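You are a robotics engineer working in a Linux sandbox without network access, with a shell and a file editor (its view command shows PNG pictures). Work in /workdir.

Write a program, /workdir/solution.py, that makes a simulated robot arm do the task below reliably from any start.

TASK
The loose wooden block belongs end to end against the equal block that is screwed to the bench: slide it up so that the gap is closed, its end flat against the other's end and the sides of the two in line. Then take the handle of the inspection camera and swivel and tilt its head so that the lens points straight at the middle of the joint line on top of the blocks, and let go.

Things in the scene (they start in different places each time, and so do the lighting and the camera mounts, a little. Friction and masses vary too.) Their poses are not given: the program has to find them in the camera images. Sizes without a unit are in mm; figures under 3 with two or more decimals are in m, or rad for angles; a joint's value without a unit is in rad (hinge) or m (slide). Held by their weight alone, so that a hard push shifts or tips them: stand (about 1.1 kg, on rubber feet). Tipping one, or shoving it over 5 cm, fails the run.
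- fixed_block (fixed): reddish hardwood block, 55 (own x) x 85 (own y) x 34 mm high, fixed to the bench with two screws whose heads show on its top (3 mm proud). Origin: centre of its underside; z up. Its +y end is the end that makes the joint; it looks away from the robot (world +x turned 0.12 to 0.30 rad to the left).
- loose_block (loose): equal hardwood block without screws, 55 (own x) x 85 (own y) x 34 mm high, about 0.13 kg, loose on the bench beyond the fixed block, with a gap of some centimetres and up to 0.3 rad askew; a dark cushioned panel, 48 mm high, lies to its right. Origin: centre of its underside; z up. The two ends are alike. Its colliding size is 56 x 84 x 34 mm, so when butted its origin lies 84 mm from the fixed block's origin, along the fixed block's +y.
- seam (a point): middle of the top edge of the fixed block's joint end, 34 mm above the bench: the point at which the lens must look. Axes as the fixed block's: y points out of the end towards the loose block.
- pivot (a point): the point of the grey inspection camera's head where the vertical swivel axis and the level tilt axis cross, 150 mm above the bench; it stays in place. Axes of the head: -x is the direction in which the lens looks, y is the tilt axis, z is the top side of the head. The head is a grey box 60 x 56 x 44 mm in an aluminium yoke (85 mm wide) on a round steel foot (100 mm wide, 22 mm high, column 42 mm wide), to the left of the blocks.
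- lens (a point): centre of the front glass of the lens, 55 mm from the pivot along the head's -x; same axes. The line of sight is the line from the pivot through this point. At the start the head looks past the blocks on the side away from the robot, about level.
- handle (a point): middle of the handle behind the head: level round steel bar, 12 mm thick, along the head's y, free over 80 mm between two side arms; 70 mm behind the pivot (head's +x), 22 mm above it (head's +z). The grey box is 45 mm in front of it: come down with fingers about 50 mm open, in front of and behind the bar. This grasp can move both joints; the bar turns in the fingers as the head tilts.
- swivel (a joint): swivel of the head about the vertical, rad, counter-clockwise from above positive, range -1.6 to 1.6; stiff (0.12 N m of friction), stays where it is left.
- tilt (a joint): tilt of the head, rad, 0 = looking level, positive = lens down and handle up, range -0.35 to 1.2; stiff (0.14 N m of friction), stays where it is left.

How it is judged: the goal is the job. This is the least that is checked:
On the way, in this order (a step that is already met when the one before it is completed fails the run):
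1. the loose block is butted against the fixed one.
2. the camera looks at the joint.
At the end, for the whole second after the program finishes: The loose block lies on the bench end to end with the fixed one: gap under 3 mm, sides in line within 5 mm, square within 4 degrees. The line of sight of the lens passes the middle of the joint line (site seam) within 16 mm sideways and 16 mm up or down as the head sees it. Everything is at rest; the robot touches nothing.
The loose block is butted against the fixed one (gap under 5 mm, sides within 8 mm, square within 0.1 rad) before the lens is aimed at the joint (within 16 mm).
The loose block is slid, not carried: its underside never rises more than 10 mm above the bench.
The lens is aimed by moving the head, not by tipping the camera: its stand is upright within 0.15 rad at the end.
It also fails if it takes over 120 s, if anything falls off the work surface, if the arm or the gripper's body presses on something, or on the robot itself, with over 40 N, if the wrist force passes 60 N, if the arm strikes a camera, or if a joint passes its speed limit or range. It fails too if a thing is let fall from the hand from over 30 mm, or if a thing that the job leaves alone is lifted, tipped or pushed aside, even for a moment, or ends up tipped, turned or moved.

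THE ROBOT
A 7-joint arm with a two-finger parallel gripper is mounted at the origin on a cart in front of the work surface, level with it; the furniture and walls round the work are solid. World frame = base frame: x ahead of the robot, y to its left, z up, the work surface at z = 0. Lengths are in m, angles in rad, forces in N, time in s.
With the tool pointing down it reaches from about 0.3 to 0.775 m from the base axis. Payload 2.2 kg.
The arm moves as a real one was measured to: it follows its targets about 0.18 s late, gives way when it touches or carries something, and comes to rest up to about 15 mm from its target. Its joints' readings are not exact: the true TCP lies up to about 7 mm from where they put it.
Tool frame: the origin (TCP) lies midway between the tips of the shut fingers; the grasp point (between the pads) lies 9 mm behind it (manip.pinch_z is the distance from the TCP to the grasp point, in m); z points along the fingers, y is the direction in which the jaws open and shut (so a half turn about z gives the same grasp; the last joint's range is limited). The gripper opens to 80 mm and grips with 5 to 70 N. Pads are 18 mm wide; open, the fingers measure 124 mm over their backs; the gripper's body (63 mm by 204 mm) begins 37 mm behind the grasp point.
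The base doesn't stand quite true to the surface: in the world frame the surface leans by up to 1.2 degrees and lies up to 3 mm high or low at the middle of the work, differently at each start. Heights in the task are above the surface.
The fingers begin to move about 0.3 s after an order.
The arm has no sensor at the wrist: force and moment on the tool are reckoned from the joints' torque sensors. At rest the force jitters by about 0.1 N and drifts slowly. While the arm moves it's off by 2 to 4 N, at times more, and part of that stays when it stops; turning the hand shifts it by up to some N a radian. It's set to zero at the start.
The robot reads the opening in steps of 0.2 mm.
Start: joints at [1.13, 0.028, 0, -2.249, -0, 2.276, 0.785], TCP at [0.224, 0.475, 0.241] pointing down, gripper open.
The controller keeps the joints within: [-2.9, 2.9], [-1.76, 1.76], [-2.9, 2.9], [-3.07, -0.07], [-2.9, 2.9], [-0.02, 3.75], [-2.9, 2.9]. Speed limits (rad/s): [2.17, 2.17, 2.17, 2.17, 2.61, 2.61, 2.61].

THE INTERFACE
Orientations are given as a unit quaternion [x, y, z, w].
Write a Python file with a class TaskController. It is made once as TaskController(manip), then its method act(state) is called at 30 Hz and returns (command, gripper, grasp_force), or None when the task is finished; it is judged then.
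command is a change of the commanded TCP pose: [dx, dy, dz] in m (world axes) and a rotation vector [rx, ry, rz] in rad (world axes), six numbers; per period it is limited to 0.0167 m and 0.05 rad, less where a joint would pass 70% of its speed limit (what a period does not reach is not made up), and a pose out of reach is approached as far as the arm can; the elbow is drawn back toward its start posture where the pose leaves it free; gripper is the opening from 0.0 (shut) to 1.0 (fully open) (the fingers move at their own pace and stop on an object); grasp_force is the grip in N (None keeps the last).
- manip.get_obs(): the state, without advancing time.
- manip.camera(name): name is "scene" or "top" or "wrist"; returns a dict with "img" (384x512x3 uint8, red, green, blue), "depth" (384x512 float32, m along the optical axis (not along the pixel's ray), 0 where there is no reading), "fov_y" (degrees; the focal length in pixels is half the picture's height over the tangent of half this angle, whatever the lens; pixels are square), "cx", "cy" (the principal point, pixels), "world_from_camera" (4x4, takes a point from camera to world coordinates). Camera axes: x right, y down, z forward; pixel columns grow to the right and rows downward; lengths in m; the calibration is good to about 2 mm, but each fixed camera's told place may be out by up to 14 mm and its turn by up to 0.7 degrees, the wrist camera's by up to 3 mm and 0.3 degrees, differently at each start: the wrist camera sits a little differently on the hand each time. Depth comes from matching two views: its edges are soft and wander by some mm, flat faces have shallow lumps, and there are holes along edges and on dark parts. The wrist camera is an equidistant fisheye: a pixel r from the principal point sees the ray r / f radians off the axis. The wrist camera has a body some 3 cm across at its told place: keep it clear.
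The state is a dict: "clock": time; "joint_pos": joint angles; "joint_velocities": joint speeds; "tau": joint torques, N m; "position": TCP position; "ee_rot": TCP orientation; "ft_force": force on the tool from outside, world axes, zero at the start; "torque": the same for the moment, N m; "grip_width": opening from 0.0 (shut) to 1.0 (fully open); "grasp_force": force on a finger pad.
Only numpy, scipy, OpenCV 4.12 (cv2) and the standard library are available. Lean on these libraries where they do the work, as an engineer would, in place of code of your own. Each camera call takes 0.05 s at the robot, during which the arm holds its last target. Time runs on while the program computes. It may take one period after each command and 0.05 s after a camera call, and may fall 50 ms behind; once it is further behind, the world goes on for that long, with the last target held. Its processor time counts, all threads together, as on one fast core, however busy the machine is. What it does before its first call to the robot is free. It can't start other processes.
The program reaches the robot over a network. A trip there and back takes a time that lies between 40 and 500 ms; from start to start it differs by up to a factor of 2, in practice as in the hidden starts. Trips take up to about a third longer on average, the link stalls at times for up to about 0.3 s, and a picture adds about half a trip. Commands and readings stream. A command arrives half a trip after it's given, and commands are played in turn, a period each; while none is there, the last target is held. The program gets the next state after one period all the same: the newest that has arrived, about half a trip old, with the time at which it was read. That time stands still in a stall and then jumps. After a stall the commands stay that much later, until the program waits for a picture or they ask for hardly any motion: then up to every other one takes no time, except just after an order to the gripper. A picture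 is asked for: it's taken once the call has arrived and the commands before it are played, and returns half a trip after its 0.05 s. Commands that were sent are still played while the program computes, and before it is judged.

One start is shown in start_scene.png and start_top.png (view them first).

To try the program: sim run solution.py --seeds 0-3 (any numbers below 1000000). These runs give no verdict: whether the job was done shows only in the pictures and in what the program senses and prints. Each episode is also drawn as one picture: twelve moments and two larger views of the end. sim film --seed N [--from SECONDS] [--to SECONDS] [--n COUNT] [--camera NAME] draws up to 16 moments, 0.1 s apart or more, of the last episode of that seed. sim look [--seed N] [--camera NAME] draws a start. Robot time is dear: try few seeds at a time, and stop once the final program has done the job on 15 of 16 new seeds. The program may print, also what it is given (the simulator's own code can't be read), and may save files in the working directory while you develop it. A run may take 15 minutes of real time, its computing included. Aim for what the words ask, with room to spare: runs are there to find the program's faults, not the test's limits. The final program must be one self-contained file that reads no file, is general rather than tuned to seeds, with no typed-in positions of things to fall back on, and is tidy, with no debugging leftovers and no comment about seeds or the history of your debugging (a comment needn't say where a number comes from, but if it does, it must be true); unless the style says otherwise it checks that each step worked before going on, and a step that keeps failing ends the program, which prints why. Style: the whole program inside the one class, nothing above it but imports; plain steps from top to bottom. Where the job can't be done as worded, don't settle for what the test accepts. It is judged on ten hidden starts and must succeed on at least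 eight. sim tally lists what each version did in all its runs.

View /workdir/start_scene.png

View /workdir/start_top.png

```bash
cd /workdir; ls -la; sim --help; sim run --help; sim look --help; sim film --help; nproc; python3 -c "import matplotlib; print(matplotlib.__version__)"; python3 -V
```

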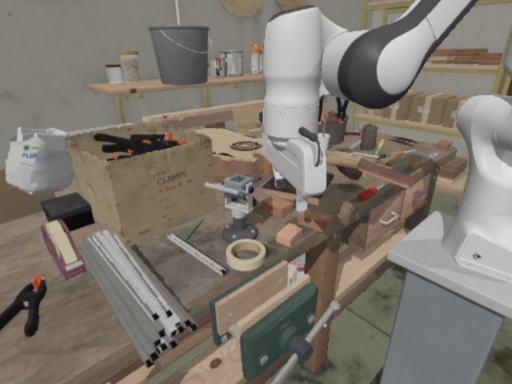

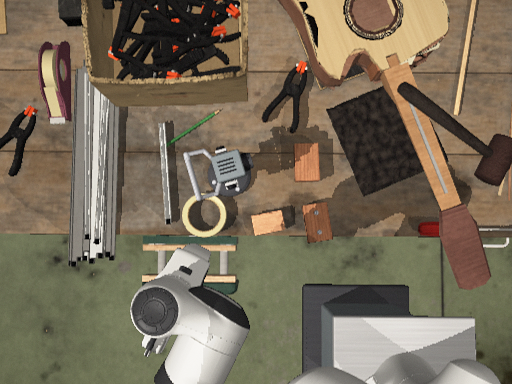

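```text
total 584
drwxr-xr-x  3 agent agent   4096 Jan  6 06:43 .
drwxr-xr-x 23 root  root    4096 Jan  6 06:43 ..
drwxr-xr-x  2 agent agent   4096 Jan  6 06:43 pics
-rw-r--r--  1 agent agent 253291 Jan  1  1970 start_scene.png
-rw-r--r--  1 agent agent 328578 Jan  1  1970 start_top.png
usage: sim [-h] {run,look,film,tally} ...

positional arguments:
  {run,look,film,tally}

options:
  -h, --help            show this help message and exit
usage: sim run [-h] [--seeds SEEDS] [--film] program

positional arguments:
  program

options:
  -h, --help     show this help message and exit
  --seeds SEEDS
  --film
usage: sim look [-h] [--seed SEED] [--camera CAMERA]

options:
  -h, --help       show this help message and exit
  --seed SEED
  --camera CAMERA
usage: sim film [-h] [--seed SEED] [--from START] [--to STOP] [--n N]
                [--camera CAMERA]

options:
  -h, --help       show this help message and exit
  --seed SEED
  --from START
  --to STOP
  --n N
  --camera CAMERA
4
Python 3.13.15
Traceback (most recent call last):
  File "<string>", line 1, in <module>
    import matplotlib; print(matplotlib.__version__)
    ^^^^^^^^^^^^^^^^^
ModuleNotFoundError: No module named 'matplotlib'
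```

```bash
cd /workdir; for s in 1 2 3; do sim look --seed $s --camera top; done; sim look --seed 1 --camera wrist; ls pics
cat > probe.py <<'E'
import numpy as np, pickle, time
class TaskController:
    def __init__(s, manip):
        s.m=manip; s.n=0
    def act(s, st):
        d={c:s.m.camera(c) for c in ("top","scene","wrist")}
        d['st']=st
        print(st, s.m.pinch_z, [a for a in dir(s.m) if a[0]!='_'])
        for c in ("top","scene","wrist"): print(c,{k:v for k,v in d[c].items() if k not in('img','depth')})
        pickle.dump(d,open('data/p_%d.pkl'%(time.time()*1000),'wb'))
        return None
E
mkdir -p data; sim run probe.py --seeds 0-3; ls data
```

```text
picture: /workdir/pics/look_1.png
picture: /workdir/pics/look_2.png
picture: /workdir/pics/look_3.png
picture: /workdir/pics/look_4.png
look_1.png
look_2.png
look_3.png
look_4.png
seed 0: ran (3.24 s)
  peaks (forces smoothed over 0.04 s; joint_speed as a share of its limit): {'wrist_N': 0.07, 'joint_speed': 0.0}
  printed:
    {'clock': 0.0, 'joint_pos': array([ 1.12989514e+00,  2.66813485e-02,  1.09546571e-04, -2.24793099e+00,
           -1.68006779e-07,  2.27616272e+00,  7.85409258e-01]), 'joint_velocities': array([-1.83990035e-03,  3.79735787e-04, -1.35176489e-03,  9.62929409e-05,
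            9.27602861e-04,  1.56833030e-03,  3.99561468e-04]), 'tau': array([ -0.16907955, -29.12396134,  -0.1089167 ,  20.59197309,
             0.47262773,   2.19602227,   0.22083276]), 'position': array([0.22415708, 0.4751633 , 0.24202094]), 'ee_rot': array([ 8.44590354e-01,  5.35412489e-01,  6.53968199e-04, -4.16236635e-04]), 'ft_force': array([0., 0., 0.]), 'torque': array([-0.00156379, -0.00101152, -0.00235219]), 'grasp_force': 0.0, 'grip_width': 1.0002484472049689} 0.0088 ['MotionError', 'camera', 'get_obs', 'pinch_z']
    top {'fov_y': 34.28505339277129, 'cx': 257.632175744485, 'cy': 183.0496718003289, 'world_from_camera': array([[-0.00302638, -0.99499331,  0.09989569,  0.33691217],
           [-0.99994615,  0.00400276,  0.00957503,  0.32418972],
           [-0.00992695, -0.09986133, -0.99495184,  1.43642024],
           [ 0.        ,  0.        ,  0.        ,  1.        ]])}
    scene {'fov_y': 64.78973713280334, 'cx': 260.63472276991206, 'cy': 186.7717299911033, 'world_from_camera': array([[-0.70600025, -0.27465306,  0.65278584, -0.11409517],
           [-0.70742172,  0.31701087, -0.63171086,  0.82556916],
           [-0.03343888, -0.90778291, -0.41810529,  0.46953422],
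           [ 0.        ,  0.        ,  0.        ,  1.        ]])}
    wrist {'fov_y': 65.70646984690485, 'cx': 252.84985060094277, 'cy': 191.64367417273138, 'world_from_camera': array([[ 9.03985949e-01, -4.01293118e-01, -1.47557572e-01,
             2.49755174e-01],
           [-4.27562151e-01, -8.48362789e-01, -3.12203757e-01,
             5.46081323e-01],
           [ 1.02865784e-04,  3.45317842e-01, -9.38485790e-01,
             3.33948327e-01],
           [ 0.00000000e+00,  0.00000000e+00,  0.00000000e+00,
             1.00000000e+00]])}
seed 1: ran (3.68 s)
  peaks (forces smoothed over 0.04 s; joint_speed as a share of its limit): {'wrist_N': 0.03, 'joint_speed': 0.0}
  printed:
    {'clock': 0.0, 'joint_pos': array([ 1.12990090e+00,  2.66954849e-02,  1.01117879e-04, -2.24793284e+00,
            1.61372623e-06,  2.27618068e+00,  7.85397445e-01]), 'joint_velocities': array([-0.00156479,  0.00051223,  0.00221343,  0.00213636,  0.00142498,
            0.00142417,  0.00083038]), 'tau': array([ -0.46319195, -28.70021349,  -0.38555294,  20.80311757,
             0.50239533,   2.23664991,   0.2200366 ]), 'position': array([0.224159  , 0.4751645 , 0.24201429]), 'ee_rot': array([ 8.44588212e-01,  5.35415866e-01,  6.54498783e-04, -4.17237690e-04]), 'ft_force': array([0., 0., 0.]), 'torque': array([ 0.00232116, -0.00531071,  0.00157123]), 'grasp_force': 0.0, 'grip_width': 1.0002484472049689} 0.0088 ['MotionError', 'camera', 'get_obs', 'pinch_z']
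    top {'fov_y': 34.28505339277129, 'cx': 257.632175744485, 'cy': 183.0496718003289, 'world_from_camera': array([[-1.89654056e-02, -9.98023519e-01,  5.99113351e-02,
             3.49870534e-01],
           [-9.99819285e-01,  1.88528982e-02, -2.44265012e-03,
             3.34067311e-01],
           [ 1.30831997e-03, -5.99468341e-02, -9.98200714e-01,
             1.42454362e+00],
           [ 0.00000000e+00,  0.00000000e+00,  0.00000000e+00,
             1.00000000e+00]])}
    scene {'fov_y': 64.78973713280334, 'cx': 260.63472276991206, 'cy': 186.7717299911033, 'world_from_camera': array([[-0.67078   , -0.31483343,  0.67151627, -0.08700787],
           [-0.74164602,  0.27995758, -0.60957766,  0.85198771],
           [ 0.00391935, -0.90691988, -0.42128491,  0.46434523],
           [ 0.        ,  0.        ,  0.        ,  1.        ]])}
    wrist {'fov_y': 65.70646984690485, 'cx': 252.84985060094277, 'cy': 191.64367417273138, 'world_from_camera': array([[ 9.03985951e-01, -4.01292838e-01, -1.47558319e-01,
             2.49755186e-01],
           [-4.27562147e-01, -8.48362130e-01, -3.12205553e-01,
             5.46083431e-01],
           [ 1.02962384e-04,  3.45319785e-01, -9.38485075e-01,
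             3.33948162e-01],
           [ 0.00000000e+00,  0.00000000e+00,  0.00000000e+00,
             1.00000000e+00]])}
seed 2: ran (3.73 s)
  peaks (forces smoothed over 0.04 s; joint_speed as a share of its limit): {'wrist_N': 0.06, 'joint_speed': 0.0}
  printed:
    {'clock': 0.0, 'joint_pos': array([ 1.12990891e+00,  2.66844106e-02,  1.05104896e-04, -2.24793263e+00,
           -4.95221275e-06,  2.27618197e+00,  7.85401449e-01]), 'joint_velocities': array([ 0.00117196,  0.00076634,  0.00089243, -0.00153251,  0.00084302,
            0.00012055,  0.00043809]), 'tau': array([ -0.09653526, -29.21279873,  -0.06084944,  20.54802903,
             0.47632753,   2.19003619,   0.19693737]), 'position': array([0.22415453, 0.47516813, 0.24202031]), 'ee_rot': array([ 8.44584930e-01,  5.35421034e-01,  6.61117067e-04, -4.18541569e-04]), 'ft_force': array([0., 0., 0.]), 'torque': array([ 0.00058458,  0.00304978, -0.00166102]), 'grasp_force': 0.0, 'grip_width': 1.0002484472049689} 0.0088 ['MotionError', 'camera', 'get_obs', 'pinch_z']
    top {'fov_y': 34.28505339277129, 'cx': 257.632175744485, 'cy': 183.0496718003289, 'world_from_camera': array([[-0.03053269, -0.99404988,  0.10455899,  0.31444484],
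           [-0.99929518,  0.03264341,  0.01853507,  0.3008988 ],
           [-0.02183795, -0.10391937, -0.99434595,  1.45933544],
           [ 0.        ,  0.        ,  0.        ,  1.        ]])}
    scene {'fov_y': 64.78973713280334, 'cx': 260.63472276991206, 'cy': 186.7717299911033, 'world_from_camera': array([[-0.68272637, -0.30149095,  0.66557337, -0.12312086],
           [-0.73051875,  0.30043208, -0.613256  ,  0.83047418],
           [-0.01506845, -0.90489987, -0.42535769,  0.46616144],
           [ 0.        ,  0.        ,  0.        ,  1.        ]])}
    wrist {'fov_y': 65.70646984690485, 'cx': 252.84985060094277, 'cy': 191.64367417273138, 'world_from_camera': array([[ 9.03986033e-01, -4.01293055e-01, -1.47557230e-01,
             2.49750533e-01],
           [-4.27561974e-01, -8.48363041e-01, -3.12203314e-01,
             5.46079796e-01],
           [ 1.02921915e-04,  3.45317296e-01, -9.38485991e-01,
             3.33954565e-01],
           [ 0.00000000e+00,  0.00000000e+00,  0.00000000e+00,
             1.00000000e+00]])}
seed 3: ran (3.73 s)
  peaks (forces smoothed over 0.04 s; joint_speed as a share of its limit): {'wrist_N': 0.04, 'joint_speed': 0.0}
  printed:
    {'clock': 0.0, 'joint_pos': array([ 1.12989038e+00,  2.66818071e-02,  3.68820283e-05, -2.24793508e+00,
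            9.57771821e-06,  2.27617434e+00,  7.85403459e-01]), 'joint_velocities': array([ 3.20546058e-04,  1.60822652e-03,  1.39970378e-04, -6.80326546e-04,
            2.08448323e-04, -1.56164910e-03,  1.86238657e-05]), 'tau': array([  0.4703562 , -29.19214943,   0.48301233,  20.52996709,
             0.47037418,   2.20232041,   0.22383283]), 'position': array([0.22419341, 0.4751471 , 0.24201994]), 'ee_rot': array([ 8.44611208e-01,  5.35379585e-01,  6.55499325e-04, -4.20416953e-04]), 'ft_force': array([0., 0., 0.]), 'torque': array([-0.00154483, -0.0021476 , -0.00328405]), 'grasp_force': 0.0, 'grip_width': 1.0002484472049689} 0.0088 ['MotionError', 'camera', 'get_obs', 'pinch_z']
    top {'fov_y': 34.28505339277129, 'cx': 257.632175744485, 'cy': 183.0496718003289, 'world_from_camera': array([[-0.01212624, -0.99454471,  0.10360391,  0.30508616],
           [-0.99991343,  0.01259014,  0.00382486,  0.312873  ],
           [-0.00510838, -0.10354856, -0.99461128,  1.44871668],
           [ 0.        ,  0.        ,  0.        ,  1.        ]])}
    scene {'fov_y': 64.78973713280334, 'cx': 260.63472276991206, 'cy': 186.7717299911033, 'world_from_camera': array([[-0.66654459, -0.29766789,  0.68345602, -0.11847345],
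           [-0.74544695,  0.25974016, -0.61387612,  0.84773986],
           [ 0.00521023, -0.91865602, -0.39502402,  0.45590303],
           [ 0.        ,  0.        ,  0.        ,  1.        ]])}
    wrist {'fov_y': 65.70646984690485, 'cx': 252.84985060094277, 'cy': 191.64367417273138, 'world_from_camera': array([[ 9.03953981e-01, -4.01357138e-01, -1.47579293e-01,
             2.49794327e-01],
           [-4.27629734e-01, -8.48332731e-01, -3.12192871e-01,
             5.46061525e-01],
           [ 1.04492754e-04,  3.45317282e-01, -9.38485995e-01,
             3.33951086e-01],
           [ 0.00000000e+00,  0.00000000e+00,  0.00000000e+00,
             1.00000000e+00]])}
4 run
p_1799217925740.pkl
p_1799217926044.pkl
p_1799217926703.pkl
p_1799217927644.pkl
```

```bash
cd /workdir; cat > v.py <<'E'
import numpy as np,cv2,pickle,glob
def cloud(c,fish=False):
    d=c['depth'];h,w=d.shape;f=h/2/np.tan(np.radians(c['fov_y'])/2)
    u,v=np.meshgrid(np.arange(w)-c['cx'],np.arange(h)-c['cy'])
    x,y=u/f,v/f
    if fish:
        r=np.hypot(x,y)+1e-9;k=np.tan(r)/r;x,y=x*k,y*k
    P=np.dstack([x*d,y*d,d]);T=c['world_from_camera']
    W=P@T[:3,:3].T+T[:3,3];W[d==0]=np.nan
    return W
def hm(z,lo=-.01,hi=.2):
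    o=cv2.applyColorMap(np.clip(np.nan_to_num((z-lo)/(hi-lo))*255,0,255).astype('u1'),cv2.COLORMAP_TURBO);o[np.isnan(z)]=0;return o
if __name__=='__main__':
  rows=[]
  for f in sorted(glob.glob('data/p_*')):
    d=pickle.load(open(f,'rb'));c=d['top'];W=cloud(c)
    s=np.s_[90:270,150:410]
    rows.append(cv2.resize(np.hstack([c['img'][...,::-1][s],hm(W[...,2])[s]]),None,fx=2.5,fy=2.5,interpolation=cv2.INTER_CUBIC))
  cv2.imwrite('a.png',np.vstack(rows))
E
python3 v.py
```

View /workdir/a.png

View /workdir/pics/look_4.png

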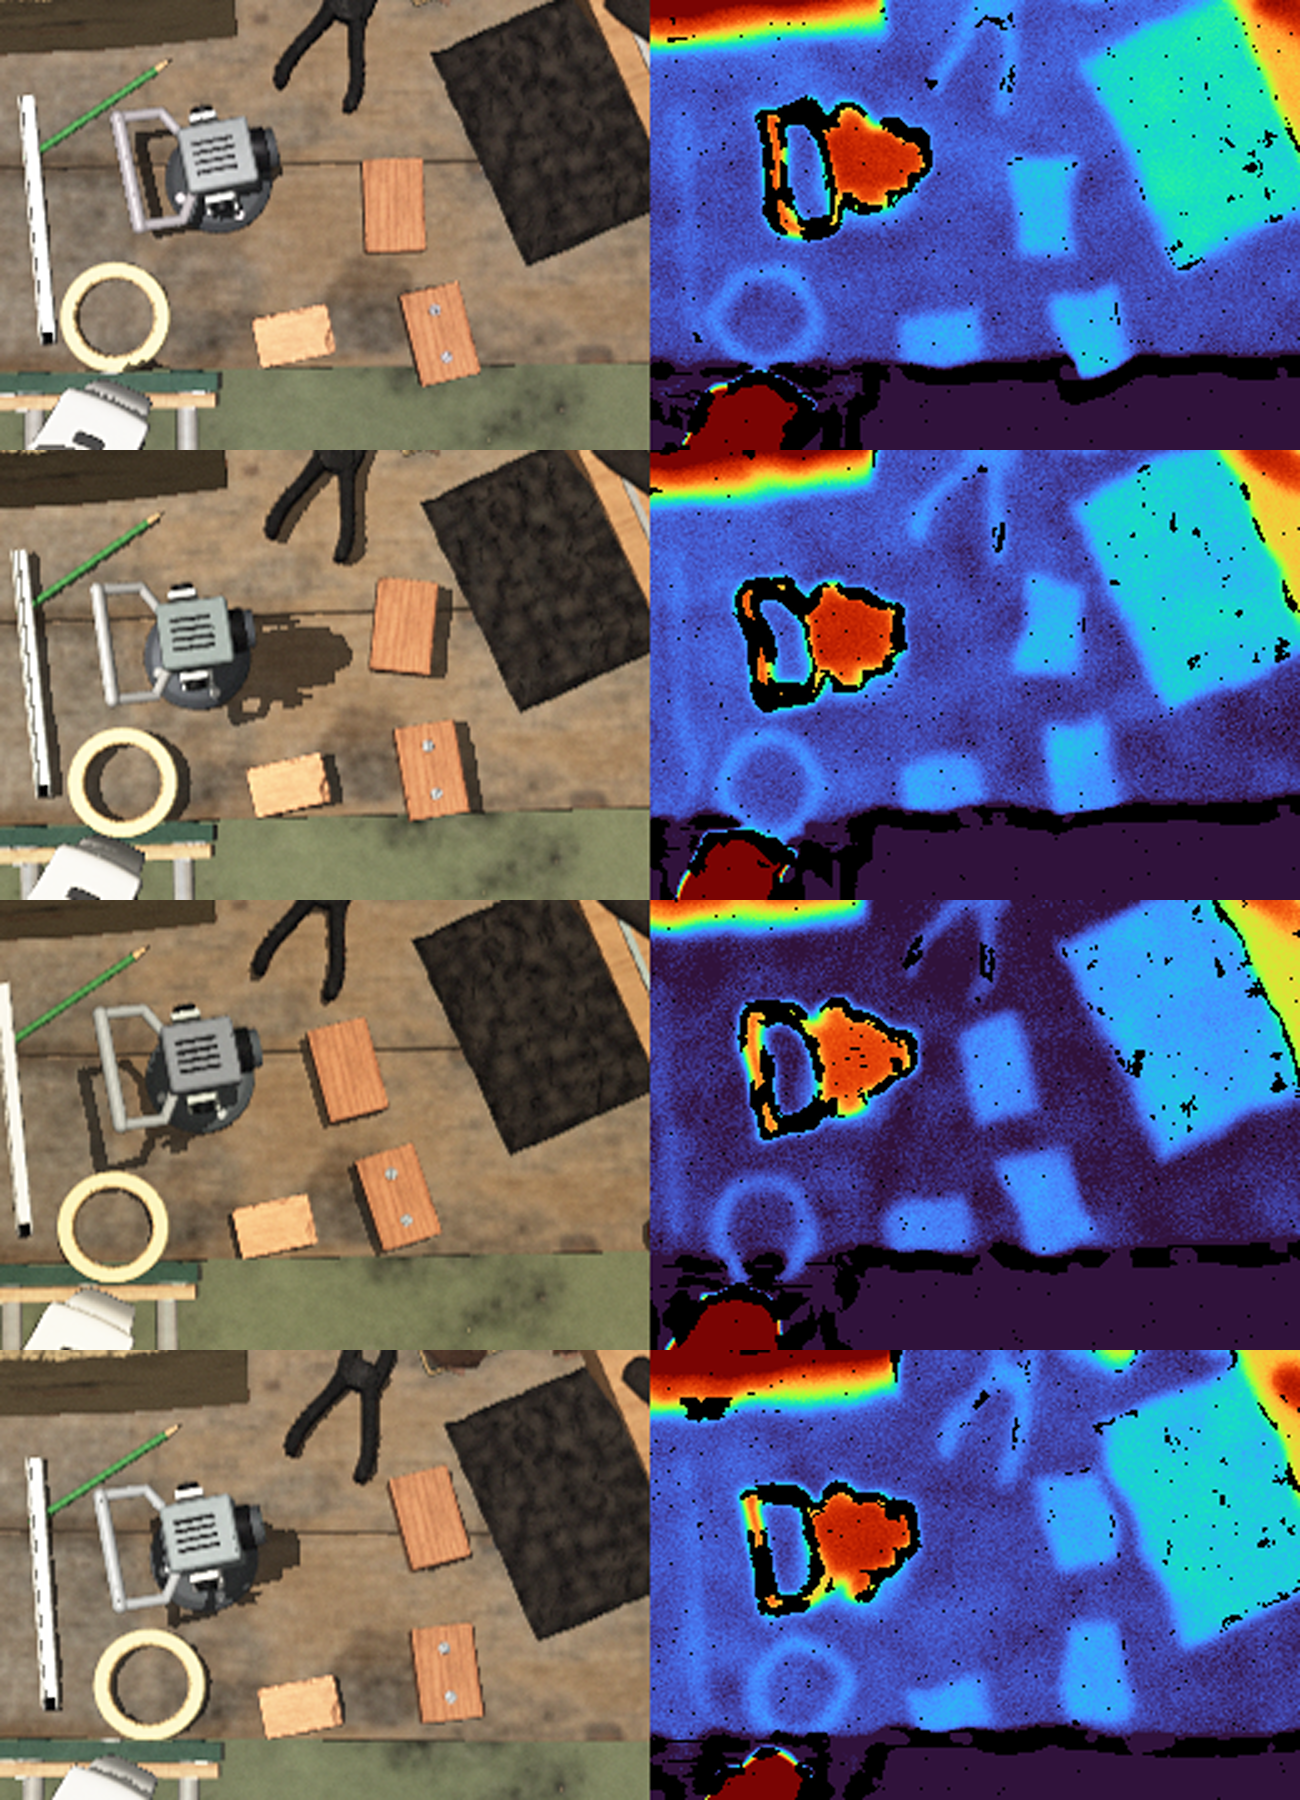

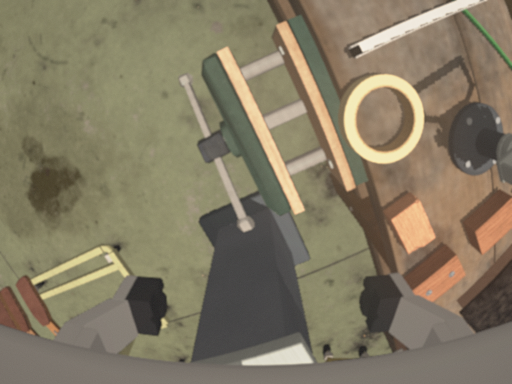

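```bash
cd /workdir; cat > t.py <<'E'
from v import *
import scipy.ndimage as nd
rows=[]
for f in sorted(glob.glob('data/p_*')):
    d=pickle.load(open(f,'rb'));c=d['top'];W=cloud(c)
    h,w=384,512;fo=h/2/np.tan(np.radians(c['fov_y'])/2);T=c['world_from_camera']
    X,Y=np.meshgrid(np.arange(.75,.25,-.001),np.arange(.55,-.05,-.001),indexing='ij')
    P=(np.dstack([X,Y,X*0+.034])-T[:3,3])@T[:3,:3]
    u=(P[...,0]/P[...,2]*fo+c['cx']).astype('f4');v=(P[...,1]/P[...,2]*fo+c['cy']).astype('f4')
    o=cv2.remap(c['img'][...,::-1].copy(),u,v,cv2.INTER_CUBIC)
    for k in range(50,600,100):
        cv2.line(o,(k,0),(k,500),(255,255,0));cv2.line(o,(0,k),(600,k),(255,255,0))
        cv2.putText(o,'%.1f'%(.55-k/1e3),(k,12),0,.4,(255,255,255));cv2.putText(o,'%.1f'%(.75-k/1e3),(0,k),0,.4,(255,255,255))
    rows.append(o)
    print(np.nanmax(W[60:100,100:240,2]))
cv2.imwrite('a.png',np.vstack([np.hstack(rows[:2]),np.hstack(rows[2:])]))
E
python3 t.py
```

View /workdir/a.png

```text
0.2552660792371908
0.25571388655341676
0.23672963656023627
0.2503666517944758
```

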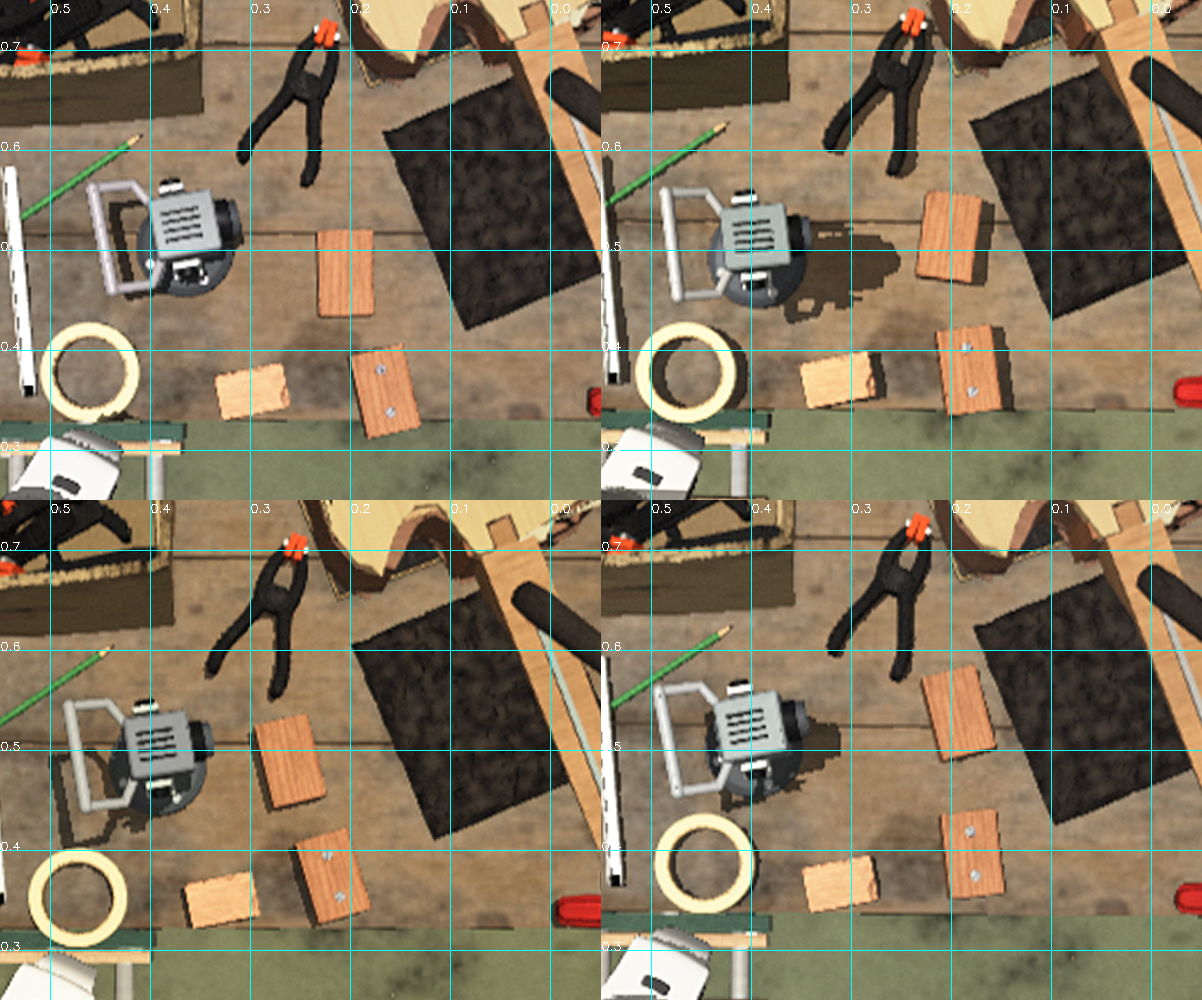

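```bash
cd /workdir; for s in $(seq 4 23); do sim look --seed $s --camera top >/dev/null; done; python3 - <<'E'
import cv2,numpy as np
ims=[cv2.imread(f'pics/look_{i}.png') for i in range(5,25)]
print(ims[0].shape)
k=ims[0].shape[0]/384
ims=[cv2.resize(i[int(90*k):int(260*k):,int(160*k):int(390*k)],(368,272),interpolation=cv2.INTER_CUBIC) for i in ims]
cv2.imwrite('a.png',np.vstack([np.hstack(ims[i:i+4]) for i in range(0,20,4)]))
E
```

View /workdir/a.png

```text
(384, 512, 3)
```

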